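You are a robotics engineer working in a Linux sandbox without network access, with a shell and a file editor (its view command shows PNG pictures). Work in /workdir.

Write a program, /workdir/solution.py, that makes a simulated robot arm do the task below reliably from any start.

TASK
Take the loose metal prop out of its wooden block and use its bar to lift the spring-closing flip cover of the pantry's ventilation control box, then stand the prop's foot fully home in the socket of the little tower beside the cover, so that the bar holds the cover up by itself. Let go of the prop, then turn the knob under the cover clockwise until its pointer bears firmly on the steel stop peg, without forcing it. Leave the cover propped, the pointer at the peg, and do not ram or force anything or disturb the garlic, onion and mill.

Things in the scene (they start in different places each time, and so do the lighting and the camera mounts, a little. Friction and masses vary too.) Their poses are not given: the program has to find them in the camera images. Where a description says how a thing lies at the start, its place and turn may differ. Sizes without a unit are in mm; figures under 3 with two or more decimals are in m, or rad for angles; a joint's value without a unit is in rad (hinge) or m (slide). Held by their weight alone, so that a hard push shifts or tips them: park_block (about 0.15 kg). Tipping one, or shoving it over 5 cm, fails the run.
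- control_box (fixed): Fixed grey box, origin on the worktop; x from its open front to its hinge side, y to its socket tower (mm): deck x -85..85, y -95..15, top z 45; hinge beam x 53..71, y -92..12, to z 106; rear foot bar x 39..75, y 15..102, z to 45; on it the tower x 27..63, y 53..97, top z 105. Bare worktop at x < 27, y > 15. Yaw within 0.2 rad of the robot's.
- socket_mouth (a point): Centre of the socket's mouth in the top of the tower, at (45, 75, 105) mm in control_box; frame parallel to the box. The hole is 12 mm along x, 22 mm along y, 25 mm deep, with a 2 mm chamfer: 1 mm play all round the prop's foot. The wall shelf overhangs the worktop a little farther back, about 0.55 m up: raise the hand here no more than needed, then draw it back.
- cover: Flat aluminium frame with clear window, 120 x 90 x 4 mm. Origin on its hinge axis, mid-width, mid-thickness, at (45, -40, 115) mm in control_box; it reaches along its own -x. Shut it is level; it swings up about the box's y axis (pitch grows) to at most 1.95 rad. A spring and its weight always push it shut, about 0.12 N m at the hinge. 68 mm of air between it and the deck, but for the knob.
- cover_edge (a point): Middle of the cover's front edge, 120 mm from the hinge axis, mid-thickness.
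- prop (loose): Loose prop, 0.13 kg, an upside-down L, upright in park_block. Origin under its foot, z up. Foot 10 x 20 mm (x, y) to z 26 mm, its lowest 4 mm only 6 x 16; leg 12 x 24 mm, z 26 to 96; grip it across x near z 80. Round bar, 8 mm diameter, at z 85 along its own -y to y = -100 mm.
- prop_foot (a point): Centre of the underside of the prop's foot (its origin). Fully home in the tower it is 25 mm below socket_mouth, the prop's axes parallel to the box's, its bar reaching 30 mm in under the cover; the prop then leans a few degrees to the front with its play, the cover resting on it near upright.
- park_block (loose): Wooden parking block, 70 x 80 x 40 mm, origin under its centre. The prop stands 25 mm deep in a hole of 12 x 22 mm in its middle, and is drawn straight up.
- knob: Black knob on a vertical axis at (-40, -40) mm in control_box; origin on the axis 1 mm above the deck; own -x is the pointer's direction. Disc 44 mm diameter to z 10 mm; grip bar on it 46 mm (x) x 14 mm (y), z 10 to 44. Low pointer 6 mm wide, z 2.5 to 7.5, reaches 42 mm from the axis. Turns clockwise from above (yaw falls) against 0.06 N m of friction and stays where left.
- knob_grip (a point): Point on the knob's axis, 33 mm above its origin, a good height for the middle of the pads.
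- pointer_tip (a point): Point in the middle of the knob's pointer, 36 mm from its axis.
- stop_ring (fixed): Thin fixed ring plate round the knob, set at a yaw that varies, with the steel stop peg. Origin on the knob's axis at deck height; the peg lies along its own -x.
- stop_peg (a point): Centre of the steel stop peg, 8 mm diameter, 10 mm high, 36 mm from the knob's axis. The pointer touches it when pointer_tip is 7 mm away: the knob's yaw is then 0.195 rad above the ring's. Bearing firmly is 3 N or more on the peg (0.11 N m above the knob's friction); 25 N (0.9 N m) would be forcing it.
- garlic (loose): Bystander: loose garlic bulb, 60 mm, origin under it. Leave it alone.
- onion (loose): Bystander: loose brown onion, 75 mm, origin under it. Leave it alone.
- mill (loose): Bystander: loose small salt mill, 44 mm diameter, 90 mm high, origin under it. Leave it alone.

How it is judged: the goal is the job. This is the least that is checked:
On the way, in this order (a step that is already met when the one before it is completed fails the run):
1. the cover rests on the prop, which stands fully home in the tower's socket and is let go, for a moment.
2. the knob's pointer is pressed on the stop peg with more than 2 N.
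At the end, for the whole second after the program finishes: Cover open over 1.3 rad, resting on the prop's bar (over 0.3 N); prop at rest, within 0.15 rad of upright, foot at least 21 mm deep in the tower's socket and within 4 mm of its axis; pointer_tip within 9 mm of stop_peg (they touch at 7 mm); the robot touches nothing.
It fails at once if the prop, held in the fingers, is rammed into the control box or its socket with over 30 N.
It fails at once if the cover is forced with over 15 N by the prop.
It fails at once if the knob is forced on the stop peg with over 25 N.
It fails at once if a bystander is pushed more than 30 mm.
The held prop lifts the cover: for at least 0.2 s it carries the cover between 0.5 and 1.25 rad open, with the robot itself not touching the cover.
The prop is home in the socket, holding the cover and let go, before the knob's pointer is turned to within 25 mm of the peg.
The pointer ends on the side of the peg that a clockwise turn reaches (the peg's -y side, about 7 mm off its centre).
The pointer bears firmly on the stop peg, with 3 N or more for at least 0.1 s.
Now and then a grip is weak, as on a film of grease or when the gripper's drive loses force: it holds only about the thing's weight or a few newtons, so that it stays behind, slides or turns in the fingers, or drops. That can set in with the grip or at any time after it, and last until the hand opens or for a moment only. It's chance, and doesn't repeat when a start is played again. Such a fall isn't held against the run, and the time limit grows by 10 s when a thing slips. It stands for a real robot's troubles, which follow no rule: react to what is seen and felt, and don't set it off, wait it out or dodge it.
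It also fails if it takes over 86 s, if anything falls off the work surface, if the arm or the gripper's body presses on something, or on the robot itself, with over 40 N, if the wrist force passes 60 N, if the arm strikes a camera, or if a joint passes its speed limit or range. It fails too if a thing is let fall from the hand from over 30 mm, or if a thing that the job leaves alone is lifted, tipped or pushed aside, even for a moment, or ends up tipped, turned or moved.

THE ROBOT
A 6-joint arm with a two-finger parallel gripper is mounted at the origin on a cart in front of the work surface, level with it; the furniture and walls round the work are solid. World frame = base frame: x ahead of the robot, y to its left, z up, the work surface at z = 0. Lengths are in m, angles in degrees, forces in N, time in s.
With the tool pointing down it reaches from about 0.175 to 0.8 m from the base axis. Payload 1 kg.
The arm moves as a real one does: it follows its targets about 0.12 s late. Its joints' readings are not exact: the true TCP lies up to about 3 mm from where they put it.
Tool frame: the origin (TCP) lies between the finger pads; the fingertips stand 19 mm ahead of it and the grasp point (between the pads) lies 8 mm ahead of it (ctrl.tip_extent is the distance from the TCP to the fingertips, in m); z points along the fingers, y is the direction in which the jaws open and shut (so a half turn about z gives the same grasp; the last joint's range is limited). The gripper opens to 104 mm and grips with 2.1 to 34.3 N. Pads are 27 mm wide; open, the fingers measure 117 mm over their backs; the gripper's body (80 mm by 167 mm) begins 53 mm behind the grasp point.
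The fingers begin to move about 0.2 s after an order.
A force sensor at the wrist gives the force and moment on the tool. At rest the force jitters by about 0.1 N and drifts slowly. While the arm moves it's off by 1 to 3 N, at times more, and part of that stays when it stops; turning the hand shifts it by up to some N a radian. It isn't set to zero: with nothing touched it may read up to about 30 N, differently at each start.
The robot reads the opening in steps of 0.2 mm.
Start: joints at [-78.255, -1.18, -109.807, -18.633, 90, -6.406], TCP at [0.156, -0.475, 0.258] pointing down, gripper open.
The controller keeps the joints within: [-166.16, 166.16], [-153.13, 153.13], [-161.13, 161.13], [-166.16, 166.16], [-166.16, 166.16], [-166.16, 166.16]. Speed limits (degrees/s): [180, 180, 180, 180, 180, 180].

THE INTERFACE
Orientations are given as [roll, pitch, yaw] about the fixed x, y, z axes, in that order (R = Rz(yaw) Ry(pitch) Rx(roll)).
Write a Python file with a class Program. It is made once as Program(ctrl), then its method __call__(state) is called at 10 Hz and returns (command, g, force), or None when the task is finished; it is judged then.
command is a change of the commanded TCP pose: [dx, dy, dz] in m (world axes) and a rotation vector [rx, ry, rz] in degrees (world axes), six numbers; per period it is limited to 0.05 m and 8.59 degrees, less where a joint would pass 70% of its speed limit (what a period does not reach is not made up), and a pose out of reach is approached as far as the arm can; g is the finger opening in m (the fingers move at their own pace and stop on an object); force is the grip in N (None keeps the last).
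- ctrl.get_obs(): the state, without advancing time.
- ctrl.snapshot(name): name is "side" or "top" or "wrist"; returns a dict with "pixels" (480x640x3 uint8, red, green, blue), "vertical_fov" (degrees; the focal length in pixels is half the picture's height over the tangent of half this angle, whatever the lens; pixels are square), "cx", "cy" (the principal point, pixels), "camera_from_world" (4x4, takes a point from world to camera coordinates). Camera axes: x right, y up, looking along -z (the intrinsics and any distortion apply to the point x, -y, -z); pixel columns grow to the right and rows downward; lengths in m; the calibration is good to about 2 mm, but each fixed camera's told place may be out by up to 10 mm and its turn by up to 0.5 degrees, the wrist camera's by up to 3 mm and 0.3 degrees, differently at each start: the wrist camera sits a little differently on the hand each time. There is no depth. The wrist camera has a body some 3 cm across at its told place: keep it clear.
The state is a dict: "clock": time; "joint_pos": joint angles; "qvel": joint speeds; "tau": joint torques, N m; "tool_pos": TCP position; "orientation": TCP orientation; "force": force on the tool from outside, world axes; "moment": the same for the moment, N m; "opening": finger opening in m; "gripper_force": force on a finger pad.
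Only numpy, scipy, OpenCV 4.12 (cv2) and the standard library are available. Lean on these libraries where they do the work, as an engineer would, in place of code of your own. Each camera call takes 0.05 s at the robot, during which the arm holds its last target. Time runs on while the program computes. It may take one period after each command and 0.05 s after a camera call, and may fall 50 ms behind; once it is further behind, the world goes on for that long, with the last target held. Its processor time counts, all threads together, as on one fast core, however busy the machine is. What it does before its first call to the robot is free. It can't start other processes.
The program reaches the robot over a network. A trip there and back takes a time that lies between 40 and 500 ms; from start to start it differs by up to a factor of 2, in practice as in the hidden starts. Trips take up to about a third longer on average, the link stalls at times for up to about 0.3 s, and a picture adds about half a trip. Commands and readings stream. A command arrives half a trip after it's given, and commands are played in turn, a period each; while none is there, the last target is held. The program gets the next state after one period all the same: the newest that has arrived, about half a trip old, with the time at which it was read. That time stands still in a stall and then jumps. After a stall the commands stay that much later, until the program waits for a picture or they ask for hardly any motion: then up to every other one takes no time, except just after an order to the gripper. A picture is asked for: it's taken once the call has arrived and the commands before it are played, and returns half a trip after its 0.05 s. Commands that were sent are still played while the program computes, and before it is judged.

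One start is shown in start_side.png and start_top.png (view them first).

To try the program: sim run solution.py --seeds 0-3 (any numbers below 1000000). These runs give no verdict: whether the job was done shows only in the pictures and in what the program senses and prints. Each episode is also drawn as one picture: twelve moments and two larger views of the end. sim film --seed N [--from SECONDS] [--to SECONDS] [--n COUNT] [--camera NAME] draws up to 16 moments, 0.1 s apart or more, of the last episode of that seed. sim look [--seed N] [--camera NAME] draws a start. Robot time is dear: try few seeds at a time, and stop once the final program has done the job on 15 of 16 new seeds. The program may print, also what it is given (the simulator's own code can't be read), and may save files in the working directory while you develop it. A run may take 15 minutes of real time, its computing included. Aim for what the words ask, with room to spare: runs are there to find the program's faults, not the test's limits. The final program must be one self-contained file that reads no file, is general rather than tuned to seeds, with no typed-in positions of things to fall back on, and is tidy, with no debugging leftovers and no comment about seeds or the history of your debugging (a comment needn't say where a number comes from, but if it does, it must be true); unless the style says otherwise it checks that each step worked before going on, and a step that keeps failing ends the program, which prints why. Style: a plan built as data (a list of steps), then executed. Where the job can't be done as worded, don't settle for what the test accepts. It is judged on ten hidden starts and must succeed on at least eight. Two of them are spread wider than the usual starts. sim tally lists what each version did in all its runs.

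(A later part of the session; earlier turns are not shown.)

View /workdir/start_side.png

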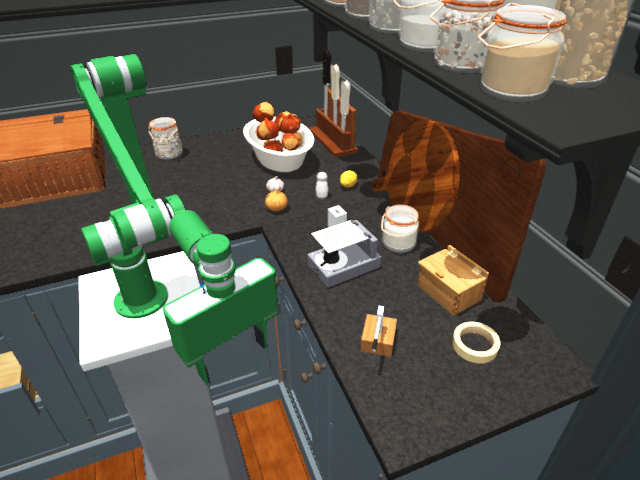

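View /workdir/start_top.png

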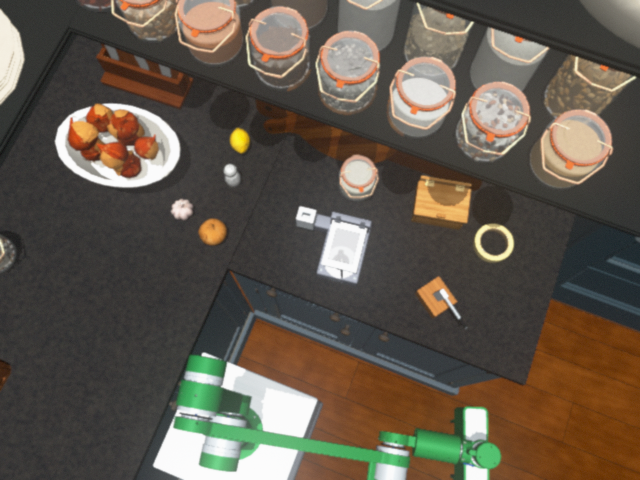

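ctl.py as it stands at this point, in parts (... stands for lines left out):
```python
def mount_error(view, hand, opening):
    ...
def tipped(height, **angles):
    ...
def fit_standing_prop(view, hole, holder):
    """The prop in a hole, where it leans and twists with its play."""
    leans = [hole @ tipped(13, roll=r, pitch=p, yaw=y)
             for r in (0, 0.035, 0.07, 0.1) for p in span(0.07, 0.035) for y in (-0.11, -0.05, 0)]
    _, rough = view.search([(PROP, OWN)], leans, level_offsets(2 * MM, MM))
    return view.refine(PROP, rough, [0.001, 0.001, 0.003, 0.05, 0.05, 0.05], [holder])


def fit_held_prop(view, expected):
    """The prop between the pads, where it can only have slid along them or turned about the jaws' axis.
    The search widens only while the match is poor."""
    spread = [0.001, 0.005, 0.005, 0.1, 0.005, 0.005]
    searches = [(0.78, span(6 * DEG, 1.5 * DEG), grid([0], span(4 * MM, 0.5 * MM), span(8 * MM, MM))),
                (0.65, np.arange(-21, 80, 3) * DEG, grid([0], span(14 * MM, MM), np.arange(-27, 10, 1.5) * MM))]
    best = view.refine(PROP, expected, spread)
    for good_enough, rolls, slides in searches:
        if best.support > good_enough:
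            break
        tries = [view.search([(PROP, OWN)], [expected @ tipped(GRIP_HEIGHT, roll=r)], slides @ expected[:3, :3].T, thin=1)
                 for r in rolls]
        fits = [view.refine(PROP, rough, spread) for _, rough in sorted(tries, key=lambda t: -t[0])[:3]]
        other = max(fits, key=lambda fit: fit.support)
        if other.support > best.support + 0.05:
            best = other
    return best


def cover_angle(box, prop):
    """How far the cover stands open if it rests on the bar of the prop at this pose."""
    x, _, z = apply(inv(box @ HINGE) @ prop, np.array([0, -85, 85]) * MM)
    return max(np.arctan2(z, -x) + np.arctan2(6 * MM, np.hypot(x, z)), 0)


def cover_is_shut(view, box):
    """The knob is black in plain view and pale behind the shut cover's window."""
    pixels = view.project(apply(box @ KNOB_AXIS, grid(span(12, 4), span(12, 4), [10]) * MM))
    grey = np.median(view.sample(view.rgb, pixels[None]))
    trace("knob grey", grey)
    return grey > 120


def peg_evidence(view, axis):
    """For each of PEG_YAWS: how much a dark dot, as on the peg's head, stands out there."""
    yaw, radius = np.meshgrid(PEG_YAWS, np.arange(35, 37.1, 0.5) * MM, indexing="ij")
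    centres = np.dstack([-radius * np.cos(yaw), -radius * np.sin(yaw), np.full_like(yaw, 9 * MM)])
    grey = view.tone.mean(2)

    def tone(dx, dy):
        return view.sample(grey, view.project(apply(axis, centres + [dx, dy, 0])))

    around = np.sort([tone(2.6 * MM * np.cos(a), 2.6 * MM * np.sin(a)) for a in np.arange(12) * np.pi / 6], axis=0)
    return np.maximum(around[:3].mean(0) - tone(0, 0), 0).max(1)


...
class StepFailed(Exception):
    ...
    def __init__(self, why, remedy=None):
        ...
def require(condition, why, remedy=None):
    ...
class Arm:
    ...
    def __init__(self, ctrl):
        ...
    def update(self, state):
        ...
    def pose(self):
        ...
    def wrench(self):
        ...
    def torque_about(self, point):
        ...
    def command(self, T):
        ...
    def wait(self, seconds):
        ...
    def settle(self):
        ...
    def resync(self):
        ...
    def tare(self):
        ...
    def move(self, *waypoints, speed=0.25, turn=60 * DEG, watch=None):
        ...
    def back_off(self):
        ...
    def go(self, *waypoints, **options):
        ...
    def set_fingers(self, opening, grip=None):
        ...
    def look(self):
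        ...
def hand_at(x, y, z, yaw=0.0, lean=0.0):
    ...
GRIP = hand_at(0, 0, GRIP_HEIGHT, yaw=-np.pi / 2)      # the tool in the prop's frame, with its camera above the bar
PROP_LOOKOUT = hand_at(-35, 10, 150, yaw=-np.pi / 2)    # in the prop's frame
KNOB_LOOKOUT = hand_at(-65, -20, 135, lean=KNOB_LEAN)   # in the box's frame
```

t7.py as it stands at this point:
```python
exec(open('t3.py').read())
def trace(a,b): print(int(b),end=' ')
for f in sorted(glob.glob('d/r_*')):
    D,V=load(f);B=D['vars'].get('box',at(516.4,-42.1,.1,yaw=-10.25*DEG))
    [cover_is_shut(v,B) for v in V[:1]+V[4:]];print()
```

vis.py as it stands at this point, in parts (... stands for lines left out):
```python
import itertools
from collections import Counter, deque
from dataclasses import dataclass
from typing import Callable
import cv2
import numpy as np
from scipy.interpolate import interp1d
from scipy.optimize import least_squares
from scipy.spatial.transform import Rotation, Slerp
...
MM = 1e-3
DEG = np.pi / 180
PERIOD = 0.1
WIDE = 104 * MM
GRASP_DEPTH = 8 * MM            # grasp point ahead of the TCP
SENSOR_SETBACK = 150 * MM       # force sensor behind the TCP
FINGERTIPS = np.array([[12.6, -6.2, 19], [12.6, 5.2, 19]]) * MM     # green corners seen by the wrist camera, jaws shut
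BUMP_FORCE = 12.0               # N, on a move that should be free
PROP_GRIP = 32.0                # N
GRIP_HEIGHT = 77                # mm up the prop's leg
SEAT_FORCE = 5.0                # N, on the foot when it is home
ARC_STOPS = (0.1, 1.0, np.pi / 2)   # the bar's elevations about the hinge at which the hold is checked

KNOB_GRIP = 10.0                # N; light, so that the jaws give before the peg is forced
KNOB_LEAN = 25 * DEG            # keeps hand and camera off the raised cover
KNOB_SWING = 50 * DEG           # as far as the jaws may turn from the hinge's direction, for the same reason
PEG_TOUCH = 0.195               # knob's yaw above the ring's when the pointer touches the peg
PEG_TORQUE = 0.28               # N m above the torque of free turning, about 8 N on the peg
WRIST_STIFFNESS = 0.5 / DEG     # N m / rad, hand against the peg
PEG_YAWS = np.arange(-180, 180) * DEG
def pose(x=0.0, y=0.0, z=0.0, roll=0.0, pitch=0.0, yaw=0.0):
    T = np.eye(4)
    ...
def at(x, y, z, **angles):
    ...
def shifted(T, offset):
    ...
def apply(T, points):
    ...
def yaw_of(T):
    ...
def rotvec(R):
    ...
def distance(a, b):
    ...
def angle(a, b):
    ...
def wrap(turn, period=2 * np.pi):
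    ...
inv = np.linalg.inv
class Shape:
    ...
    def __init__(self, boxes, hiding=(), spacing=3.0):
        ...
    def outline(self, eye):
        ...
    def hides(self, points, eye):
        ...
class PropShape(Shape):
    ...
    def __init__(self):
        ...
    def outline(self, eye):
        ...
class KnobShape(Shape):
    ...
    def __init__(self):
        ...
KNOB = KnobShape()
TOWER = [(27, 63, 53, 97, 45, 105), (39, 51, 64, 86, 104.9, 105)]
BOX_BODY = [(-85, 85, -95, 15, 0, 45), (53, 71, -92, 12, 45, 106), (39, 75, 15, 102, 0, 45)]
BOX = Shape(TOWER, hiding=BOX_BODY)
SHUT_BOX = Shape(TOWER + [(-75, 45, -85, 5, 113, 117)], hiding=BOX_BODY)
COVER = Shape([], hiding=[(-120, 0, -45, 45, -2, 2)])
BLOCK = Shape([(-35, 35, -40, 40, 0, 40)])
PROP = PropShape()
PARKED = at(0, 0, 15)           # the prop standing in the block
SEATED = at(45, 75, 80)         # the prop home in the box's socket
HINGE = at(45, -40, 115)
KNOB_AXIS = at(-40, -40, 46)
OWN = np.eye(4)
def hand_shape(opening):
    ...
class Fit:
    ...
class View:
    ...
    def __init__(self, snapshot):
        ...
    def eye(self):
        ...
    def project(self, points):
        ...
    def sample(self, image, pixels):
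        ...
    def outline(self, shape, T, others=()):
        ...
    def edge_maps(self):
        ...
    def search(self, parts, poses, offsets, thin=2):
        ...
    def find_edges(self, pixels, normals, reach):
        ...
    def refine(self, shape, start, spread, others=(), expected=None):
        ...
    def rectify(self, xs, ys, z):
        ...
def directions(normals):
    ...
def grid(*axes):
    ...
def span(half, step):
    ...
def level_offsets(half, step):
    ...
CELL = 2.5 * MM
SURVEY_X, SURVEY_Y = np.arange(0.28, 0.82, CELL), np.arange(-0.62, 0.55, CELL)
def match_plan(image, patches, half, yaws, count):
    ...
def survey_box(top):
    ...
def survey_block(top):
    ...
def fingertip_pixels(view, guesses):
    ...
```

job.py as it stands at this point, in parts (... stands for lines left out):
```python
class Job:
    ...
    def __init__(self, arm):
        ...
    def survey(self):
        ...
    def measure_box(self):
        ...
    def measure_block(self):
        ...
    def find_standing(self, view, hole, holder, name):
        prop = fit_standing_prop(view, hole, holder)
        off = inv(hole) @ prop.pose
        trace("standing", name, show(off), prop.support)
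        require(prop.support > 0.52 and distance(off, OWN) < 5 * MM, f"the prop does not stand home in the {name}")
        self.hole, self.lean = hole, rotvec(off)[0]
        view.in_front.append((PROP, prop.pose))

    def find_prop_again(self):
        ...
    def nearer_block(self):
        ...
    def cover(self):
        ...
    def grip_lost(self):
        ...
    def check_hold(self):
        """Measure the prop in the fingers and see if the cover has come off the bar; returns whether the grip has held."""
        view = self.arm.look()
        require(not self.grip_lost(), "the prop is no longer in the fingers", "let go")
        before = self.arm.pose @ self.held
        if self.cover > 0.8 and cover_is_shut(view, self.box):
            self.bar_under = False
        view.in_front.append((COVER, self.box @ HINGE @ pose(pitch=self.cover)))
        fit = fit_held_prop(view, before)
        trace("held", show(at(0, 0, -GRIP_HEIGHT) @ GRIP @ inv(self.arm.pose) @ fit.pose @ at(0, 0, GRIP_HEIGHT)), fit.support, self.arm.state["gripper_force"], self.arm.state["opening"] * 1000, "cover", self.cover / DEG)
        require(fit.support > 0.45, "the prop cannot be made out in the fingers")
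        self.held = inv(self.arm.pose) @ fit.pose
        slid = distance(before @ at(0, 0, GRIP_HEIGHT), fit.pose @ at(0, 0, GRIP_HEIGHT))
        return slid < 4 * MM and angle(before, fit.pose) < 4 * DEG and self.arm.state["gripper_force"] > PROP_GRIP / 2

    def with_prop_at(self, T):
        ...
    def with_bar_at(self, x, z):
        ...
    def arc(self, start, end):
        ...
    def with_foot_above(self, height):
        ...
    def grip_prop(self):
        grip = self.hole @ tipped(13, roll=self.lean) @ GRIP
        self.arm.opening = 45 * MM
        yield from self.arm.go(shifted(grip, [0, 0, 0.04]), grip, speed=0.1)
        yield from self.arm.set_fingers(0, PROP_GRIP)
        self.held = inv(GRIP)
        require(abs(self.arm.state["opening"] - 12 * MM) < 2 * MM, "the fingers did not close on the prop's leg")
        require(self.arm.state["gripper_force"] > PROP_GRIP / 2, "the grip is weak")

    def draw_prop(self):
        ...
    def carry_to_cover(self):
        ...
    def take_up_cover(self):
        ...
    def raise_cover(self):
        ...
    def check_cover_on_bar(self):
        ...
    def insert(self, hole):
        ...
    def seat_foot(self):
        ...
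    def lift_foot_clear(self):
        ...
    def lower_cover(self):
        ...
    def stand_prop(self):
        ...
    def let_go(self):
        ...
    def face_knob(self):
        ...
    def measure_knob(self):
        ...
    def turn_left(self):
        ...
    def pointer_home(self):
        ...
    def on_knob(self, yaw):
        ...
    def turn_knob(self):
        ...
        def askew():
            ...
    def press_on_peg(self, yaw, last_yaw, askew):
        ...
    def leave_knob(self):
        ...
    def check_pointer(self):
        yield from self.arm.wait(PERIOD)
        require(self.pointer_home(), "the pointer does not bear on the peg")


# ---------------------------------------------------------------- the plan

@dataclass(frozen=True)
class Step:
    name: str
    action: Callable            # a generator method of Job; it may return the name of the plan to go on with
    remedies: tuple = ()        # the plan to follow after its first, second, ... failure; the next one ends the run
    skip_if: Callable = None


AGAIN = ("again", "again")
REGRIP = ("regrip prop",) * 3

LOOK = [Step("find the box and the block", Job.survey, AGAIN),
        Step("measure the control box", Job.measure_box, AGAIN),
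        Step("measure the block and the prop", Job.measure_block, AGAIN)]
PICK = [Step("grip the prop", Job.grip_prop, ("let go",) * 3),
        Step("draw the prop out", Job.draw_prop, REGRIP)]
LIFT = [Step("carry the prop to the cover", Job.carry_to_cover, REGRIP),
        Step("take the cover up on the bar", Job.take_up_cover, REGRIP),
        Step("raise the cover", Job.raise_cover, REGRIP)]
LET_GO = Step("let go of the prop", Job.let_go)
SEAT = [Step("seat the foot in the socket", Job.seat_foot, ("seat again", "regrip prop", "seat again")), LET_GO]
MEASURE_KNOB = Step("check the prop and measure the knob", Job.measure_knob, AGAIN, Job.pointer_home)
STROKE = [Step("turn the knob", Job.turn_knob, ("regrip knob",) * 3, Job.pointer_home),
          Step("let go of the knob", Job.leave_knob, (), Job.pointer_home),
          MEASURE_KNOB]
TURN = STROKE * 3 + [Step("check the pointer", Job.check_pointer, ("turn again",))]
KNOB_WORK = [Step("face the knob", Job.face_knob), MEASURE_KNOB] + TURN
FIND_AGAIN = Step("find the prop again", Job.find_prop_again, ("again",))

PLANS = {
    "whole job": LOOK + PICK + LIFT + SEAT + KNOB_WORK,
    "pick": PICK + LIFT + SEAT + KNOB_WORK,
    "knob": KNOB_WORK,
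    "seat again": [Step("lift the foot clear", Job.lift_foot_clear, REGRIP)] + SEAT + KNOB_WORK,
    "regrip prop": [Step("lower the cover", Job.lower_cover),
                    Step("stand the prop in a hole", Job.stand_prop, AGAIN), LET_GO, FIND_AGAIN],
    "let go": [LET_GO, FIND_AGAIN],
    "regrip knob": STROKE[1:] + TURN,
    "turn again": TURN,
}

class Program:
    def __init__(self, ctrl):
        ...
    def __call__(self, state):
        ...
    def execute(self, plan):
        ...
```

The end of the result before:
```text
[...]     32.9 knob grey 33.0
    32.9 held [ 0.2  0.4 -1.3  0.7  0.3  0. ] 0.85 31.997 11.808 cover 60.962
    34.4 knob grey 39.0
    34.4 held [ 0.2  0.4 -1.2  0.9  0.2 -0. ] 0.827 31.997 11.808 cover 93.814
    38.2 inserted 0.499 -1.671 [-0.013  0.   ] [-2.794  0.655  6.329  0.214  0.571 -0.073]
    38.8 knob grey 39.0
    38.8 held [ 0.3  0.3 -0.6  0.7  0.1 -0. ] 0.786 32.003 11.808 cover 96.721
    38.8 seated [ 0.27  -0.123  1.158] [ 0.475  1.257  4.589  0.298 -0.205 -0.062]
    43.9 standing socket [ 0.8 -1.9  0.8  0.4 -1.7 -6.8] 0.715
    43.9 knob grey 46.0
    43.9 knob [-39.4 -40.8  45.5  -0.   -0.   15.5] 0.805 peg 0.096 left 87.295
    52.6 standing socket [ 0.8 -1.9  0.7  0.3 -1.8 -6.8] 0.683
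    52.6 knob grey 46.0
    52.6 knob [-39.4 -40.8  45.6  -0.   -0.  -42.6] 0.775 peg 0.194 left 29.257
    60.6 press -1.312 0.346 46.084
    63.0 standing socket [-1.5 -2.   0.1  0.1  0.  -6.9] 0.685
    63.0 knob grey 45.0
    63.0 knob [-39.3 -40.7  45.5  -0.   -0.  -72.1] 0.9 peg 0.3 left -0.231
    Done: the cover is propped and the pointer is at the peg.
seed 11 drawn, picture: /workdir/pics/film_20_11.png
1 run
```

```bash
cd /workdir; python3 - <<'E'
s=open('ctl.py').read()
a=s.index('def cover_is_shut');b=s.index('def peg_evidence')
s=s[:a]+'''def cover_is_shut(view, box):
    """The knob is black on its pale ring in plain view, and almost as pale as the ring behind the cover's window."""
    def greys(points):
        return view.sample(view.rgb, view.project(apply(box @ KNOB_AXIS, np.array(points) * MM))[None]).mean(2)

    knob = np.percentile(greys(grid(span(12, 4), span(12, 4), [10])), 30)
    ring = np.median(greys([(33 * np.cos(a), 33 * np.sin(a), 0) for a in span(np.pi, 0.2)]))
    trace("knob grey", knob / ring)
    return knob > 0.68 * ring


'''+s[b:]
open('ctl.py','w').write(s)
E
sed -i 's/^PEG_TORQUE = 0.28 \(.*\)about 8 N/PEG_TORQUE = 0.25 \1about 7 N/' vis.py
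sed -i 's/print(int(b),end/print(round(b,2),end/' t7.py; python3 t7.py
i=0; for t in 12.2 13.0 14.0 16.3 18.3 20.2; do i=$((i+1)); sh mk.sh "($t,0.7,2.1,0.0135)" f$i.py; sim run f$i.py --seeds $((11+i)) > o$i & [ $((i%3)) = 0 ] && wait; done; wait; grep -hE "^seed|LOG| s, |Giv|Done" o[1-6]
```

```text
0.93 0.18 0.17 0.93 0.94 0.91 
0.93 0.22 0.22 0.17 0.17 0.19 0.2 0.23 0.22 
0.97 0.51 0.56 0.37 0.37 0.42 0.41 
0.95 0.16 0.18 0.24 0.24 0.15 0.21 
0.82 0.34 0.31 0.42 0.41 0.41 0.39 
0.95 0.31 0.26 0.37 0.38 0.4 0.35 
0.85 0.14 0.13 0.17 0.17 0.17 0.16 
0.88 0.21 0.15 0.27 0.26 0.3 0.26 
0.88 0.25 0.18 0.33 0.34 0.36 0.33 
0.86 0.2 0.17 0.25 0.24 0.25 0.24 
0.93 1.0 0.99 0.99 0.97 0.96 0.13 0.14 0.15 0.17 0.17 0.17 
0.84 0.73 0.84 0.97 0.81 0.86 0.81 1.1 0.74 0.12 0.17 0.14 0.21 0.24 0.23 
0.93 0.93 0.92 0.93 0.93 1.01 0.97 0.29 0.28 0.24 0.37 0.37 0.37 
seed 12: ran (20.82 s, 0.74 s of it while the program computed)
    LOG /workdir/d/r_1799221775815.pkl
    14.2 s, carry the prop to the cover: the prop is no longer in the fingers
    18.6 s, find the prop again: the prop does not stand home in the socket
    19.4 s, find the prop again: the prop does not stand home in the socket
    Giving up: could not find the prop again.
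seed 12 drawn, picture: /workdir/pics/film_21_12.png
seed 13: ran (60.34 s, 2.44 s of it while the program computed)
    LOG /workdir/d/r_1799221775766.pkl
    11.5 s, draw the prop out: the prop is no longer in the fingers
    Done: the cover is propped and the pointer is at the peg.
seed 13 drawn, picture: /workdir/pics/film_22_13.png
seed 14: ran (21.52 s, 0.87 s of it while the program computed)
    LOG /workdir/d/r_1799221775666.pkl
    15.8 s, take the cover up on the bar: the prop is no longer in the fingers
    19.5 s, find the prop again: the prop does not stand home in the socket
    20.1 s, find the prop again: the prop does not stand home in the socket
    Giving up: could not find the prop again.
seed 14 drawn, picture: /workdir/pics/film_23_14.png
seed 15: ran (22.99 s, 0.81 s of it while the program computed)
    LOG /workdir/d/r_1799221890862.pkl
    17.6 s, take the cover up on the bar: the prop is no longer in the fingers
    20.9 s, find the prop again: the prop does not stand home in the socket
    21.5 s, find the prop again: the prop does not stand home in the socket
    Giving up: could not find the prop again.
seed 15 drawn, picture: /workdir/pics/film_25_15.png
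seed 16: ran (25.0 s, 0.93 s of it while the program computed)
    LOG /workdir/d/r_1799221890558.pkl
    19.9 s, raise the cover: the prop is no longer in the fingers
    22.9 s, find the prop again: the prop does not stand home in the socket
    23.6 s, find the prop again: the prop does not stand home in the socket
    Giving up: could not find the prop again.
seed 16 drawn, picture: /workdir/pics/film_26_16.png
seed 17: ran (26.18 s, 2.05 s of it while the program computed)
    LOG /workdir/d/r_1799221890232.pkl
    21.5 s, raise the cover: the prop cannot be made out in the fingers
    22.6 s, stand the prop in a hole: the prop cannot be made out in the fingers
    23.5 s, stand the prop in a hole: the prop cannot be made out in the fingers
    24.4 s, stand the prop in a hole: the prop cannot be made out in the fingers
    Giving up: could not stand the prop in a hole.
seed 17 drawn, picture: /workdir/pics/film_24_17.png
```

```bash
cd /workdir; python3 -c "
import cv2,numpy as np,pickle
ims=[]
for f,p in [('1799221775815','21_12'),('1799221775666','23_14'),('1799221890862','25_15'),('1799221890558','26_16'),('1799221890232','24_17')]:
    ims.append(pickle.load(open('d/r_%s.pkl'%f,'rb'))['shots'][-1][1]['pixels'][...,::-1])
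ims.append(pickle.load(open('d/r_1799221890232.pkl','rb'))['shots'][-4][1]['pixels'][...,::-1])
cv2.imwrite('m.png',np.vstack([np.hstack(ims[:3]),np.hstack(ims[3:])]))"; tail -16 o6
```

View /workdir/m.png

```text
    15.3 held [ 0.2  0.7 -0.2  0.4  0.1  0.1] 0.813 31.991 11.808 cover 0.0
    17.4 held [ 0.2  0.6 -0.5  0.6  0.1  0.1] 0.854 31.991 11.808 cover 9.185
    19.4 knob grey 0.15
    19.4 held [ 0.1  0.6 -0.3  0.7  0.1  0.1] 0.839 31.991 11.808 cover 60.962
    21.5 knob grey 0.909
    21.5 held [-0.6 -0.3  4.6  6.5  0.1  0.2] 0.267 31.926 23.78 cover 0.0
    21.5 s, raise the cover: the prop cannot be made out in the fingers
    22.6 held [  0.7   8.4 -28.1   9.8   0.2   0.1] 0.378 31.926 23.78 cover 0.0
    22.6 s, stand the prop in a hole: the prop cannot be made out in the fingers
    23.5 held [ -0.3   6.6 -25.1   2.2   0.1   0.1] 0.368 31.926 23.78 cover 0.0
    23.5 s, stand the prop in a hole: the prop cannot be made out in the fingers
    24.4 held [  0.7   8.9 -29.3  10.    0.2   0.2] 0.357 31.926 23.78 cover 0.0
    24.4 s, stand the prop in a hole: the prop cannot be made out in the fingers
    Giving up: could not stand the prop in a hole.
seed 17 drawn, picture: /workdir/pics/film_24_17.png
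1 run
```

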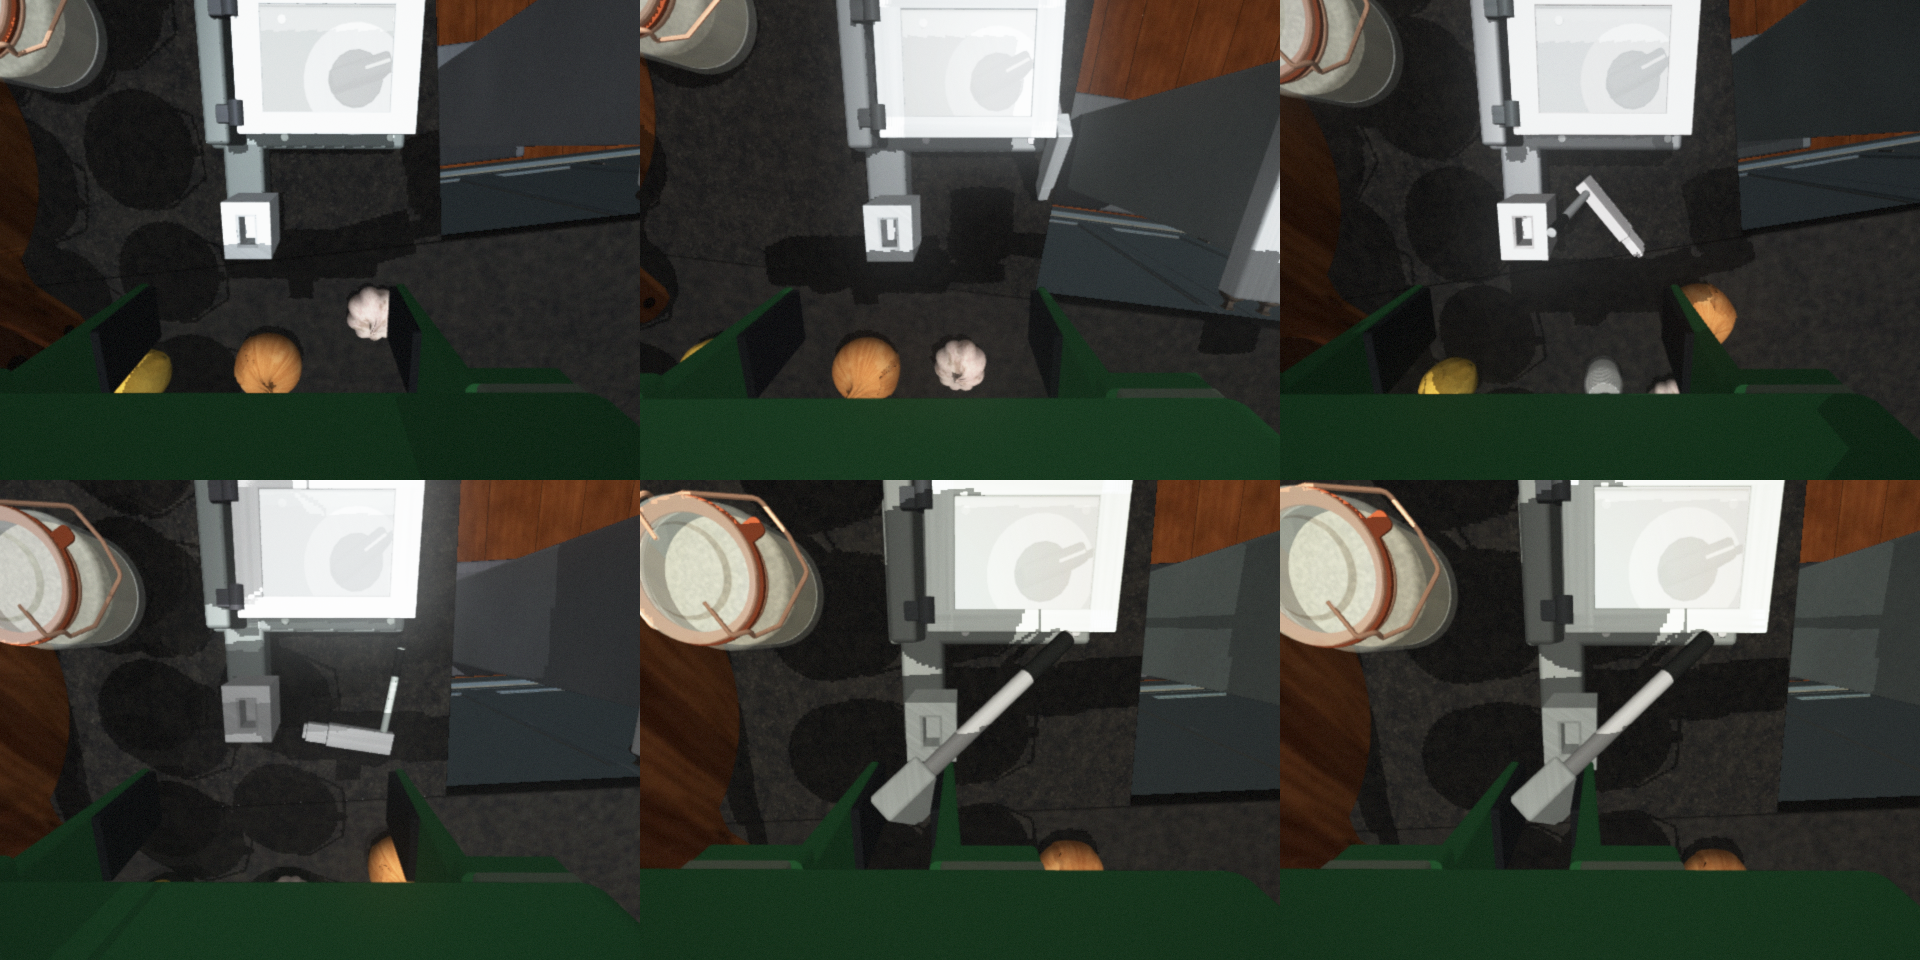

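```bash
cd /workdir; python3 - <<'E'
s=open('ctl.py').read()
a=s.index('def fit_held_prop');b=s.index('def cover_angle')
s=s[:a]+'''def fit_held_prop(view, hand, held, opening):
    """The prop between the pads. It may have slid along them or turned about the jaws' axis; if the jaws stand
    wider than its leg is thick, it has also twisted. The search widens only while the match is poor."""
    spread, starts = [0.001, 0.005, 0.005, 0.1, 0.005, 0.005], [held]
    if abs(opening - np.abs(held[1, :2]) @ LEG) > 1.5 * MM:
        twist = np.arcsin(min(opening / np.hypot(*LEG), 1)) - np.arctan2(*LEG)
        starts = [inv(GRIP) @ pose(yaw=twist), inv(GRIP) @ pose(yaw=-twist)]
    if opening > LEG[0] + 1.5 * MM:
        spread = [0.003, 0.005, 0.005, 0.1, 0.05, 0.05]
    searches = [(0.78, span(6 * DEG, 1.5 * DEG), grid(span(4 * MM, 0.5 * MM), [0], span(8 * MM, MM))),
                (0.62, np.arange(-21, 80, 3) * DEG, grid(span(14 * MM, MM), [0], np.arange(-9, 28, 1.5) * MM))]
    best = view.refine(PROP, hand @ starts[0], spread)
    for good_enough, turns, slides in searches:
        if best.support > good_enough:
            break
        poses = [hand @ pose(z=GRASP_DEPTH, pitch=-turn) @ pose(z=-GRASP_DEPTH) @ T for turn in turns for T in starts]
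        tries = [view.search([(PROP, OWN)], [T], slides @ hand[:3, :3].T, thin=1) for T in poses]
        fits = [view.refine(PROP, rough, spread) for _, rough in sorted(tries, key=lambda t: -t[0])[:3]]
        other = max(fits, key=lambda fit: fit.support)
        if other.support > best.support + 0.05:
            best = other
    return best


'''+s[b:]
open('ctl.py','w').write(s)
s=open('vis.py').read()
s=s.replace("SEAT_FORCE =","LEG = np.array([12, 24]) * MM   # the leg's section\nSEAT_FORCE =")
open('vis.py','w').write(s)
s=open('job.py').read()
s=s.replace("fit_held_prop(view, before)",'fit_held_prop(view, self.arm.pose, self.held, self.arm.state["opening"])')
s=s.replace('["opening"] - 12 * MM)','["opening"] - LEG[0])')
s=s.replace("prop.support > 0.52 and distance(off, OWN) < 5 * MM, f","prop.support > 0.5 and off[2, 3] < 4.5 * MM and distance(off, OWN) < 7 * MM,\n                f")
s=s.replace('Job.let_go)','Job.let_go, AGAIN)').replace('Job.leave_knob, (),','Job.leave_knob, AGAIN,').replace('Job.face_knob)','Job.face_knob, AGAIN)').replace('Job.lower_cover)','Job.lower_cover, AGAIN)').replace('"find the prop again"','"find the prop standing in a hole"')
open('job.py','w').write(s)
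E
cat > t7.py <<'E'
exec(open('t3.py').read())
def rep(v,held):
    t=time.process_time();f=fit_held_prop(v,v.H,held,v.st['opening']);print(show(at(0,0,-77)@GRIP@inv(v.H)@f.pose@at(0,0,77)),round(f.support,2),round(time.process_time()-t,2));return f
D,V=load('d/r_1799221890232.pkl');f=rep(V[-4],inv(GRIP));rep(V[-1],inv(V[-4].H)@f.pose);im=draw(V[-4],[(PROP,f.pose,[])],3,(200,130,460,370))
D,V=load('d/r_1799221638701.pkl');f=rep(V[5],inv(GRIP))
cv2.imwrite('m.png',np.hstack([im,draw(V[5],[(PROP,f.pose,[])],3,(160,160,420,400))]))
D,V=load('d/r_1799221638648.pkl');f=rep(V[2],inv(GRIP))
# force excursions while moving freely
for f in sorted(glob.glob('d/r_*'))[2:10]:
    D=pickle.load(open(f,'rb'));F=np.array([x[0]['force'] for x in D['log']]);t=np.array([x[0]['clock'] for x in D['log']]);e=np.linalg.norm(F-np.median(F,0),axis=1)
    print([round(e[(t>a)&(t<b)].max(),1) for a,b in((0,8),(8,21),(21,25),(25,31),(31,50))])
E
python3 t7.py
```

View /workdir/m.png

```text
[ -0.8  -3.3   8.5  61.2  31.7 -17.2] 0.36 1.44
[ -1.1  -3.2   8.5  61.4  31.6 -17.2] 0.37 0.68
[ 0.3  5.7 -7.7 51.8 -0.   0.1] 0.81 0.62
[  0.3  -7.6 -10.4   6.3   0.    0.1] 0.79 0.62
[np.float64(4.6), np.float64(4.2), np.float64(9.1), np.float64(2.8), np.float64(7.6)]
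[np.float64(3.2), np.float64(3.9), np.float64(7.9), np.float64(3.1), np.float64(6.3)]
[np.float64(4.6), np.float64(3.8), np.float64(8.8), np.float64(2.9), np.float64(7.5)]
[np.float64(3.9), np.float64(3.6), np.float64(9.5), np.float64(2.8), np.float64(6.9)]
[np.float64(3.7), np.float64(4.4), np.float64(8.5), np.float64(4.3), np.float64(8.6)]
[np.float64(3.9), np.float64(4.1), np.float64(8.3), np.float64(2.6), np.float64(6.9)]
[np.float64(4.4), np.float64(3.6), np.float64(8.0), np.float64(4.1), np.float64(7.6)]
[np.float64(3.9), np.float64(3.3), np.float64(6.8), np.float64(4.1), np.float64(6.4)]
```

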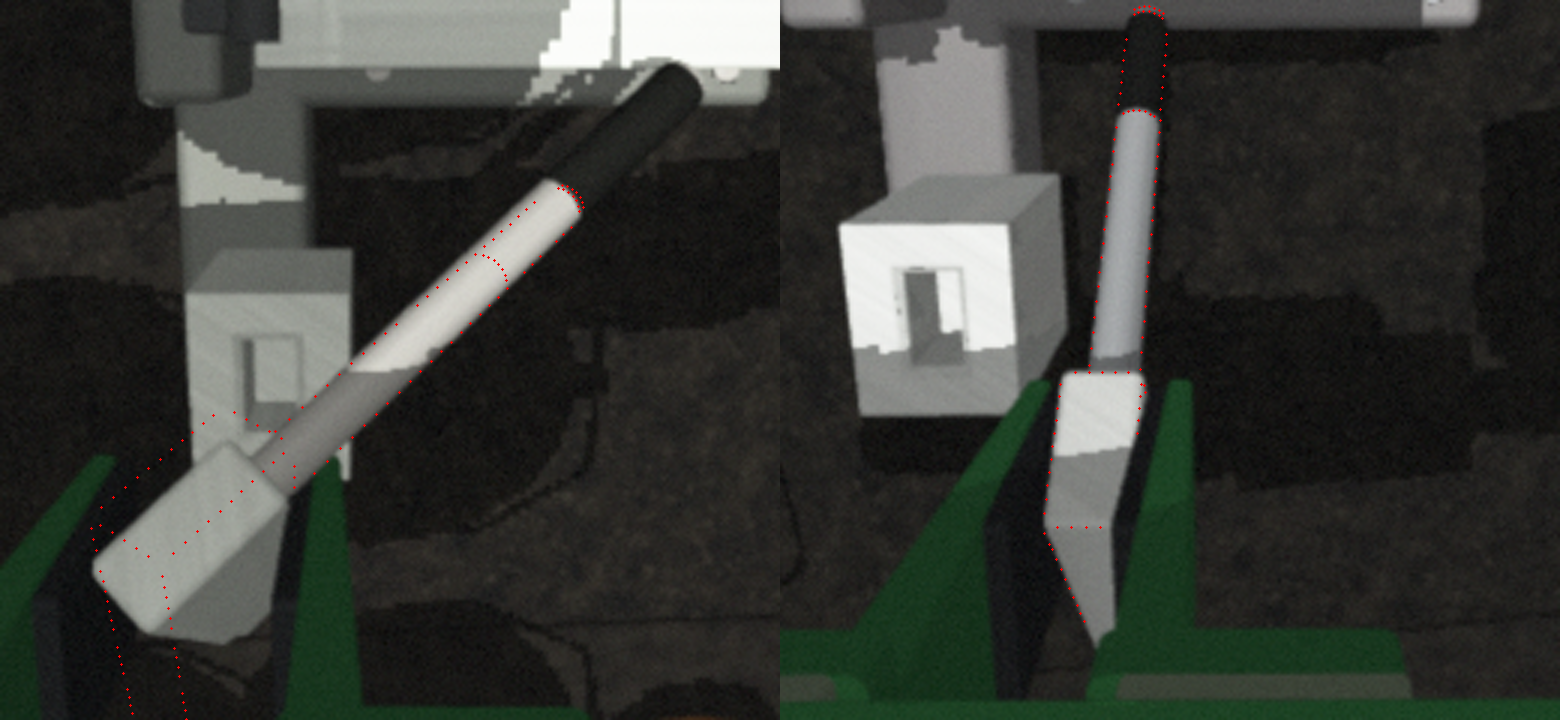

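```bash
cd /workdir; cat > t8.py <<'E'
exec(open('t3.py').read())
D,V=load('d/r_1799221890232.pkl');v=V[-4];hand=v.H;t=time.process_time()
sl=grid(span(12*MM,2*MM),span(2*MM,2*MM),np.arange(-4,28,2)*MM)@hand[:3,:3].T
tries=[v.search([(PROP,OWN)],[hand@pose(z=GRASP_DEPTH,pitch=-r*DEG)@pose(z=-GRASP_DEPTH)@inv(GRIP)@pose(yaw=y*DEG)],sl,thin=2) for r in range(-12,50,4) for y in range(-56,-28,4)]
fits=[v.refine(PROP,T,[.003,.005,.005,.1,.05,.05]) for _,T in sorted(tries,key=lambda t:-t[0])[:8]]
for f in fits: print(show(at(0,0,-77)@GRIP@inv(v.H)@f.pose@at(0,0,77)),round(f.support,2))
print(time.process_time()-t)
f=max(fits,key=lambda f:f.support);cv2.imwrite('m.png',draw(v,[(PROP,f.pose,[])],3,(200,130,460,370)))
E
python3 t8.py
```

View /workdir/m.png

```text
[  0.2  -2.5  -1.4  23.3  22.7 -40.5] 0.83
[ -0.3  -3.2   1.2  25.4  23.6 -39.4] 0.72
[ -0.7  -0.5 -20.9  15.   14.8 -45.6] 0.56
[ -1.7   0.2 -23.7  15.2  16.5 -44.9] 0.47
[ -1.3  -3.4   4.4  29.3  26.7 -36. ] 0.69
[  0.9  -2.4  -3.8  20.3  20.1 -42.7] 0.65
[  0.7  -1.4  -4.9  20.4  21.4 -41.7] 0.67
[  0.3  -3.   -0.7  23.7  22.  -40.9] 0.79
0.8583386479999999
```

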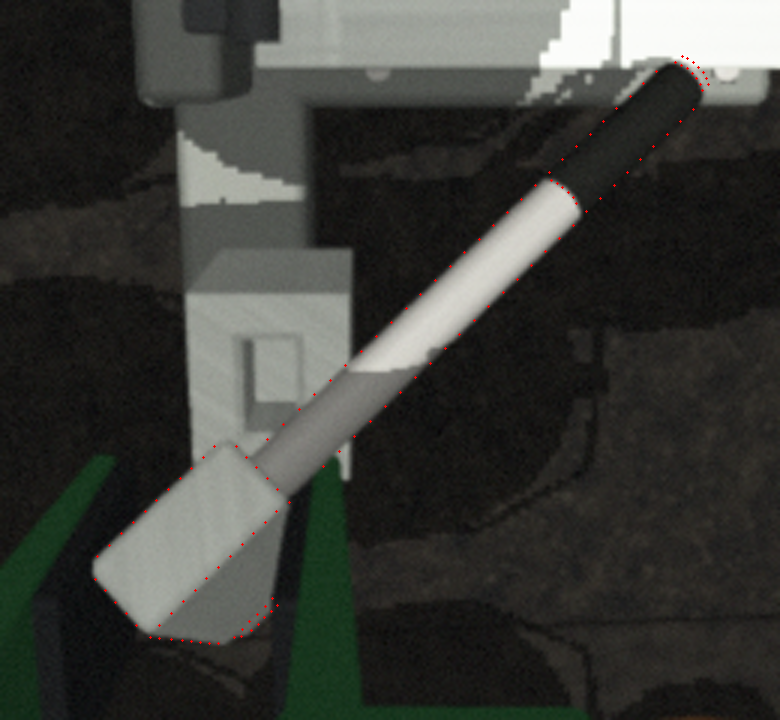

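```bash
cd /workdir; python3 - <<'E'
s=open('ctl.py').read()
a=s.index('def fit_held_prop');b=s.index('def cover_angle')
s=s[:a]+'''def fit_held_prop(view, hand, held, opening):
    """The prop between the pads. It may have slid along them or turned about the jaws' axis; if the jaws stand
    wider than its leg is thick, it has also twisted. The search widens only while the match is poor."""
    spread, starts = [0.001, 0.005, 0.005, 0.1, 0.005, 0.005], [inv(GRIP)]
    if opening > LEG[0] + 1.5 * MM:
        twist = np.arcsin(min(opening / np.hypot(*LEG), 1)) - np.arctan2(*LEG)
        starts = [inv(GRIP) @ pose(yaw=side * twist * share) for side in (-1, 1) for share in (1, 1.1, 1.2, 1.3)]
        spread = [0.003, 0.005, 0.005, 0.1, 0.05, 0.05]

    def improve(best, in_hand, turns, slides, count):
        poses = [hand @ pose(z=GRASP_DEPTH, pitch=-turn) @ pose(z=-GRASP_DEPTH) @ T for turn in turns for T in in_hand]
        tries = [view.search([(PROP, OWN)], [T], slides @ hand[:3, :3].T, thin=1) for T in poses]
        fits = [view.refine(PROP, rough, spread) for _, rough in sorted(tries, key=lambda t: -t[0])[:count]]
        other = max(fits, key=lambda fit: fit.support)
        return other if other.support > best.support + 0.05 else best

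    fit = view.refine(PROP, hand @ held, spread)
    if fit.support < 0.6:
        fit = improve(fit, starts, np.arange(-20, 80, 4) * DEG,
                      grid(span(14, 1.5), [0], np.arange(-8, 28, 2)) * MM, 8)
    if fit.support < 0.78:
        fit = improve(fit, [inv(hand) @ fit.pose], span(6, 1.5) * DEG, grid(span(4, 0.5), [0], span(8, 1)) * MM, 3)
    return fit


'''+s[b:]
open('ctl.py','w').write(s)
E
sed -i '/^# force exc/,$d' t7.py; echo "D,V=load(sorted(glob.glob('d/r_*'))[1]);[rep(v,inv(GRIP)) for v in V[2:4]]" >> t7.py; python3 t7.py
sh mk.sh "(20.0,1.0,2.1,0)" f1.py; sh mk.sh "(43,99,2.1,0)" f2.py;  sh mk.sh "(22.6,99,2.1,0)" f3.py
sim run f1.py --seeds 17 > o1 & sim run f2.py --seeds 18 > o2 & sim run f3.py --seeds 19 > o3; wait; cat o1 o2 o3 | grep -v grey
```

```text
[  0.2  -2.5  -1.4  23.2  22.7 -40.5] 0.82 1.8
[  0.1  -2.1  -1.4  23.3  22.7 -40.5] 0.83 0.02
[ 0.3  5.7 -7.6 51.8 -0.   0.1] 0.81 0.38
[  0.3  -7.6 -10.4   6.3   0.    0.1] 0.79 0.37
[ 0.1 -0.5 -9.5  1.7 -0.1  0.1] 0.78 0.18
[ 0.1 -0.8 -9.1  1.6 -0.1  0.3] 0.86 0.2
seed 17: stopped at 86.00 s: out of time (86.0 s, 2.64 s of it while the program computed)
  peaks (forces smoothed over 0.04 s; joint_speed as a share of its limit): {'wrist_N': 9.9, 'joint_speed': 0.34}
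  printed:
    LOG /workdir/d/r_1799222041446.pkl
    0.0 survey 0.639 0.527
    4.0 box [527.7  -5.5   0.4   0.    0.   -3.2] 0.932 [-1.97   0.907  1.892]
    6.3 block [ 444.9 -377.1    1.5    0.    -0.   -17.3] 0.95
    6.3 standing block [ 0.   1.3 -0.5  5.9  0.5 -0.2] 0.686
    10.9 held [ 0.2  0.5 -0.4  0.5  0.1  0.1] 0.86 31.992 11.808 cover 0.0
    15.1 held [ 0.2  0.6 -0.1  0.4  0.1  0.2] 0.816 31.992 11.808 cover 0.0
    17.1 held [ 0.2  0.7 -0.8  0.5  0.1  0.1] 0.832 31.992 11.808 cover 9.185
    19.2 held [ 0.2  0.8 -0.7  0.4  0.1  0.1] 0.825 31.993 11.808 cover 60.962
    21.3 held [  0.2  -2.5  -1.4  23.8  22.7 -39.9] 0.831 32.056 23.616 cover 0.0
    21.3 s, raise the cover: the cover is not up on the bar
    24.9 held [  0.4  -1.9  -1.4  23.9  22.6 -40. ] 0.843 32.069 23.616 cover 0.0
    29.3 inserted 0.167 -2.021 [0. 0.] [-1.263  2.158  5.17  -0.073 -0.015 -0.01 ]
    30.1 held [  0.3  -1.8  -1.9  23.9  23.1 -39.7] 0.874 32.069 23.616 cover 0.0
    30.1 seated [-0.55  -0.421 -0.295] [ 0.068  1.357  4.703 -0.04  -0.354  0.111]
    34.0 standing socket [ 1.9  1.4  1.9  1.7 -2.1  0.4] 0.818
    38.1 held [ 0.2  1.4  0.2 -0.9  0.1 -0. ] 0.8 31.936 11.808 cover 0.0
    40.2 held [ 0.3  1.2  0.2 -1.   0.2 -0.1] 0.774 31.936 11.808 cover 0.0
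    42.4 held [ 0.2  1.3  0.1 -1.   0.3 -0.1] 0.825 31.935 11.808 cover 9.185
    44.4 held [ 0.   1.1  0.6 -0.9  0.3 -0.1] 0.823 31.935 11.808 cover 60.962
    45.9 held [ 0.2  1.4  0.2 -0.9  0.3 -0.1] 0.798 31.935 11.808 cover 93.814
    48.4 inserted 20.673 17.414 [0. 0.] [-3.465  0.068  7.257 -0.077  0.802 -0.018]
    49.0 held [ 0.3  1.4  0.2 -1.   0.2 -0.2] 0.79 31.944 11.808 cover 94.83
    49.0 seated [ 0.907 -0.157 20.794] [ 0.503 -0.047  4.733  0.018 -0.267  0.003]
    49.0 s, seat the foot in the socket: the foot is not home in the hole
    50.2 held [ 0.2  1.4  0.2 -0.9  0.2 -0.2] 0.794 31.935 11.808 cover 93.769
    52.3 inserted 20.706 17.429 [0. 0.] [-3.267 -0.141  7.542 -0.105  0.846 -0.02 ]
    52.9 held [ 0.4  1.4  0.2 -1.   0.2 -0.3] 0.761 31.944 11.808 cover 94.828
    52.9 seated [ 0.636 -0.198 20.818] [ 1.497 -0.24   4.397  0.017 -0.257  0.008]
    52.9 s, seat the foot in the socket: the foot is not home in the hole
    59.3 held [ 0.3  1.1  0.1 -0.9  0.2 -0.2] 0.77 31.936 11.808 cover 0.0
    63.7 inserted 0.127 -2.047 [0. 0.] [-1.464  0.17   5.335 -0.001  0.363 -0.006]
    64.4 held [ 0.3  1.3  0.  -1.1  0.2 -0.2] 0.745 31.943 11.808 cover 0.0
    64.4 seated [0.139 0.09  0.061] [ 1.308  0.185  4.678  0.081 -0.273 -0.011]
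    67.5 standing socket [ 2.1  2.  -1.1  2.3 -1.6  0.1] 0.784
    71.6 held [ 0.2  1.2  0.3 -0.5  0.  -0. ] 0.797 31.978 11.808 cover 0.0
    73.7 held [ 0.4  0.9  0.3 -0.7  0.1 -0.1] 0.775 31.978 11.808 cover 0.0
    75.9 held [ 0.2  1.1 -0.  -0.6  0.2 -0.1] 0.85 31.977 11.808 cover 9.185
    77.9 held [ 0.1  1.   0.4 -0.7  0.2 -0.1] 0.831 31.975 11.808 cover 60.962
    79.5 held [ 0.2  1.1  0.3 -0.5  0.1 -0.1] 0.788 31.975 11.808 cover 93.814
    83.2 inserted 0.239 -1.94 [-0.012  0.   ] [-3.515  0.158  6.973  0.138  0.747 -0.05 ]
    83.8 held [ 0.3  0.9  0.7 -0.7  0.1 -0.3] 0.725 32.005 11.808 cover 96.757
    83.8 seated [ 0.731 -0.116  0.615] [ 0.617  0.733  4.566  0.207 -0.172 -0.058]
seed 17 drawn, picture: /workdir/pics/film_29_17.png
1 run
seed 18: ran (58.35 s, 1.93 s of it while the program computed)
  peaks (forces smoothed over 0.04 s; joint_speed as a share of its limit): {'wrist_N': 8.26, 'joint_speed': 0.54}
  printed:
    LOG /workdir/d/r_1799222042013.pkl
    0.0 survey 0.673 0.571
    4.1 box [539.8 -35.    0.7   0.   -0.   -9. ] 0.921 [1.51  0.075 2.09 ]
    6.4 block [ 538.7 -358.7    1.3   -0.     0.    25.9] 0.871
    6.4 standing block [ 0.1  1.3  0.2  5.9  0.2 -0.1] 0.803
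    11.0 held [ 0.1  0.6 -0.1  0.3 -0.1  0.2] 0.826 31.966 11.808 cover 0.0
    15.2 held [ 0.2  0.2  0.2  0.2 -0.1  0.1] 0.785 31.966 11.808 cover 0.0
    17.2 held [ 0.1  0.7 -0.4  0.3 -0.1  0.2] 0.782 31.965 11.808 cover 9.185
    19.3 held [ 0.1  0.9 -0.5  0.2 -0.1  0.1] 0.781 31.965 11.808 cover 60.962
    20.8 held [ 0.1  0.7 -0.2  0.3 -0.2  0.1] 0.737 31.965 11.808 cover 93.814
    24.9 inserted -0.195 -2.369 [-0.006  0.   ] [-3.1   -0.143  6.506  0.032  0.709 -0.068]
    25.5 held [ 0.3  0.6  0.1  0.3 -0.3 -0. ] 0.732 31.964 11.808 cover 96.822
    25.5 seated [0.76  0.103 0.08 ] [ 0.02   0.194  4.767  0.012 -0.127 -0.068]
    30.4 standing socket [ 0.3 -1.8  1.3  0.4 -1.8 -6.8] 0.773
    30.4 knob [-39.8 -40.2  45.5  -0.   -0.   26.9] 0.721 peg 0.032 left 84.777
    39.6 standing socket [ 0.3 -1.9  1.5  0.4 -1.9 -6.9] 0.765
    39.6 knob [-39.7 -40.3  45.6  -0.    0.  -42.4] 0.746 peg 0.137 left 19.384
    46.5 s, turn the knob: the peg was not felt
    49.2 standing socket [ 0.5 -1.9  1.4  0.4 -2.  -6.8] 0.726
    49.2 knob [-39.6 -40.2  45.8  -0.    0.  -61.7] 0.712 peg 0.233 left 0.085
    53.9 press -1.108 0.295 46.084
    56.6 standing socket [ 0.4 -2.   1.5  0.3 -2.  -6.9] 0.771
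    56.6 knob [-39.6 -40.3  45.7  -0.    0.  -61.7] 0.721 peg 0.339 left 0.114
    Done: the cover is propped and the pointer is at the peg.
seed 18 drawn, picture: /workdir/pics/film_27_18.png
1 run
seed 19: ran (81.73 s, 2.47 s of it while the program computed)
  peaks (forces smoothed over 0.04 s; joint_speed as a share of its limit): {'wrist_N': 10.0, 'joint_speed': 0.59}
  printed:
    LOG /workdir/d/r_1799222042061.pkl
    0.0 survey 0.597 0.516
    4.3 box [499.   83.8   0.4  -0.   -0.   -9.6] 0.925 [0.403 2.046 0.412]
    6.5 block [ 528.  -213.3    0.4    0.    -0.    -2.9] 0.74
    6.5 standing block [-0.3  1.3  0.2  6.2 -0.5  1.1] 0.593
    11.0 s, draw the prop out: the prop is no longer in the fingers
    14.2 block [ 528.  -213.9    1.4    0.    -0.    -2.7] 0.972
    14.2 standing block [ 2.4  1.6  0.4  5.7 -2.2 -0.1] 0.599
    18.9 held [-0.1  0.9 -0.3  0.2  0.1 -0. ] 0.744 31.964 11.808 cover 0.0
    22.8 held [ 0.1  0.9 -0.4  0.4  0.1 -0. ] 0.792 31.964 11.808 cover 0.0
    24.8 held [ 0.2  2.  -7.7  7.7  0.   0. ] 0.847 2.1 11.972 cover 9.185
    24.8 s, take the cover up on the bar: the prop slipped under the cover's load
    28.9 held [-0.1  2.2 -7.  12.1  0.  -0. ] 0.817 2.1 11.972 cover 0.0
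    33.4 inserted 0.086 -2.088 [0. 0.] [-1.025  0.351  5.011 -0.202  0.267 -0.018]
    34.6 held [ 0.1  1.8 -6.1 12.5 -0.   0.1] 0.654 2.091 11.972 cover 0.0
    34.6 seated [-1.2    0.448 -0.055] [ 0.221  0.396  0.991 -0.077 -0.03   0.003]
    38.0 standing socket [ 1.2  1.6  1.1  5.9 -1.4 -0.2] 0.798
    42.5 held [0.  0.9 0.3 0.3 0.1 0. ] 0.841 31.937 11.808 cover 0.0
    44.7 held [ 0.3  0.7  0.4  0.2  0.2 -0. ] 0.769 31.937 11.808 cover 0.0
    46.8 held [ 0.4  1.5 -1.3  0.1  0.3 -0. ] 0.844 31.936 11.808 cover 9.185
    48.9 held [ 0.5  1.9 -1.9 -0.   0.4 -0.1] 0.804 31.938 11.808 cover 60.962
    50.4 held [-0.   0.9  0.5  0.3  0.3 -0. ] 0.895 31.939 11.808 cover 93.814
    55.4 inserted -0.064 -2.206 [0.    0.088] [-4.219  0.958  7.605  0.151  0.971 -0.047]
    56.1 held [ 0.   0.7  0.5 -0.1  0.2 -0.2] 0.656 31.948 11.808 cover 96.794
    56.1 seated [ 0.665 -0.418  0.012] [ 0.832  1.928  4.443  0.366 -0.19  -0.054]
    61.0 standing socket [-0.6 -0.2  0.1  1.7 -0.5 -6.2] 0.675
    61.0 knob [-38.9 -40.6  45.4   0.    0.   30.2] 0.741 peg 0.106 left 92.989
    70.1 standing socket [-0.4 -0.2  0.1  1.7 -0.5 -6.3] 0.731
    70.1 knob [-38.9 -40.3  45.3  -0.    0.  -41.8] 0.786 peg 0.192 left 20.995
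    77.3 press -0.005 0.389 45.92
    80.0 standing socket [-0.5 -0.1  0.1  1.7 -0.5 -6.2] 0.695
    80.0 knob [-38.9 -40.3  45.2  -0.    0.  -62.6] 0.792 peg 0.311 left 0.253
    Done: the cover is propped and the pointer is at the peg.
seed 19 drawn, picture: /workdir/pics/film_28_19.png
1 run
```

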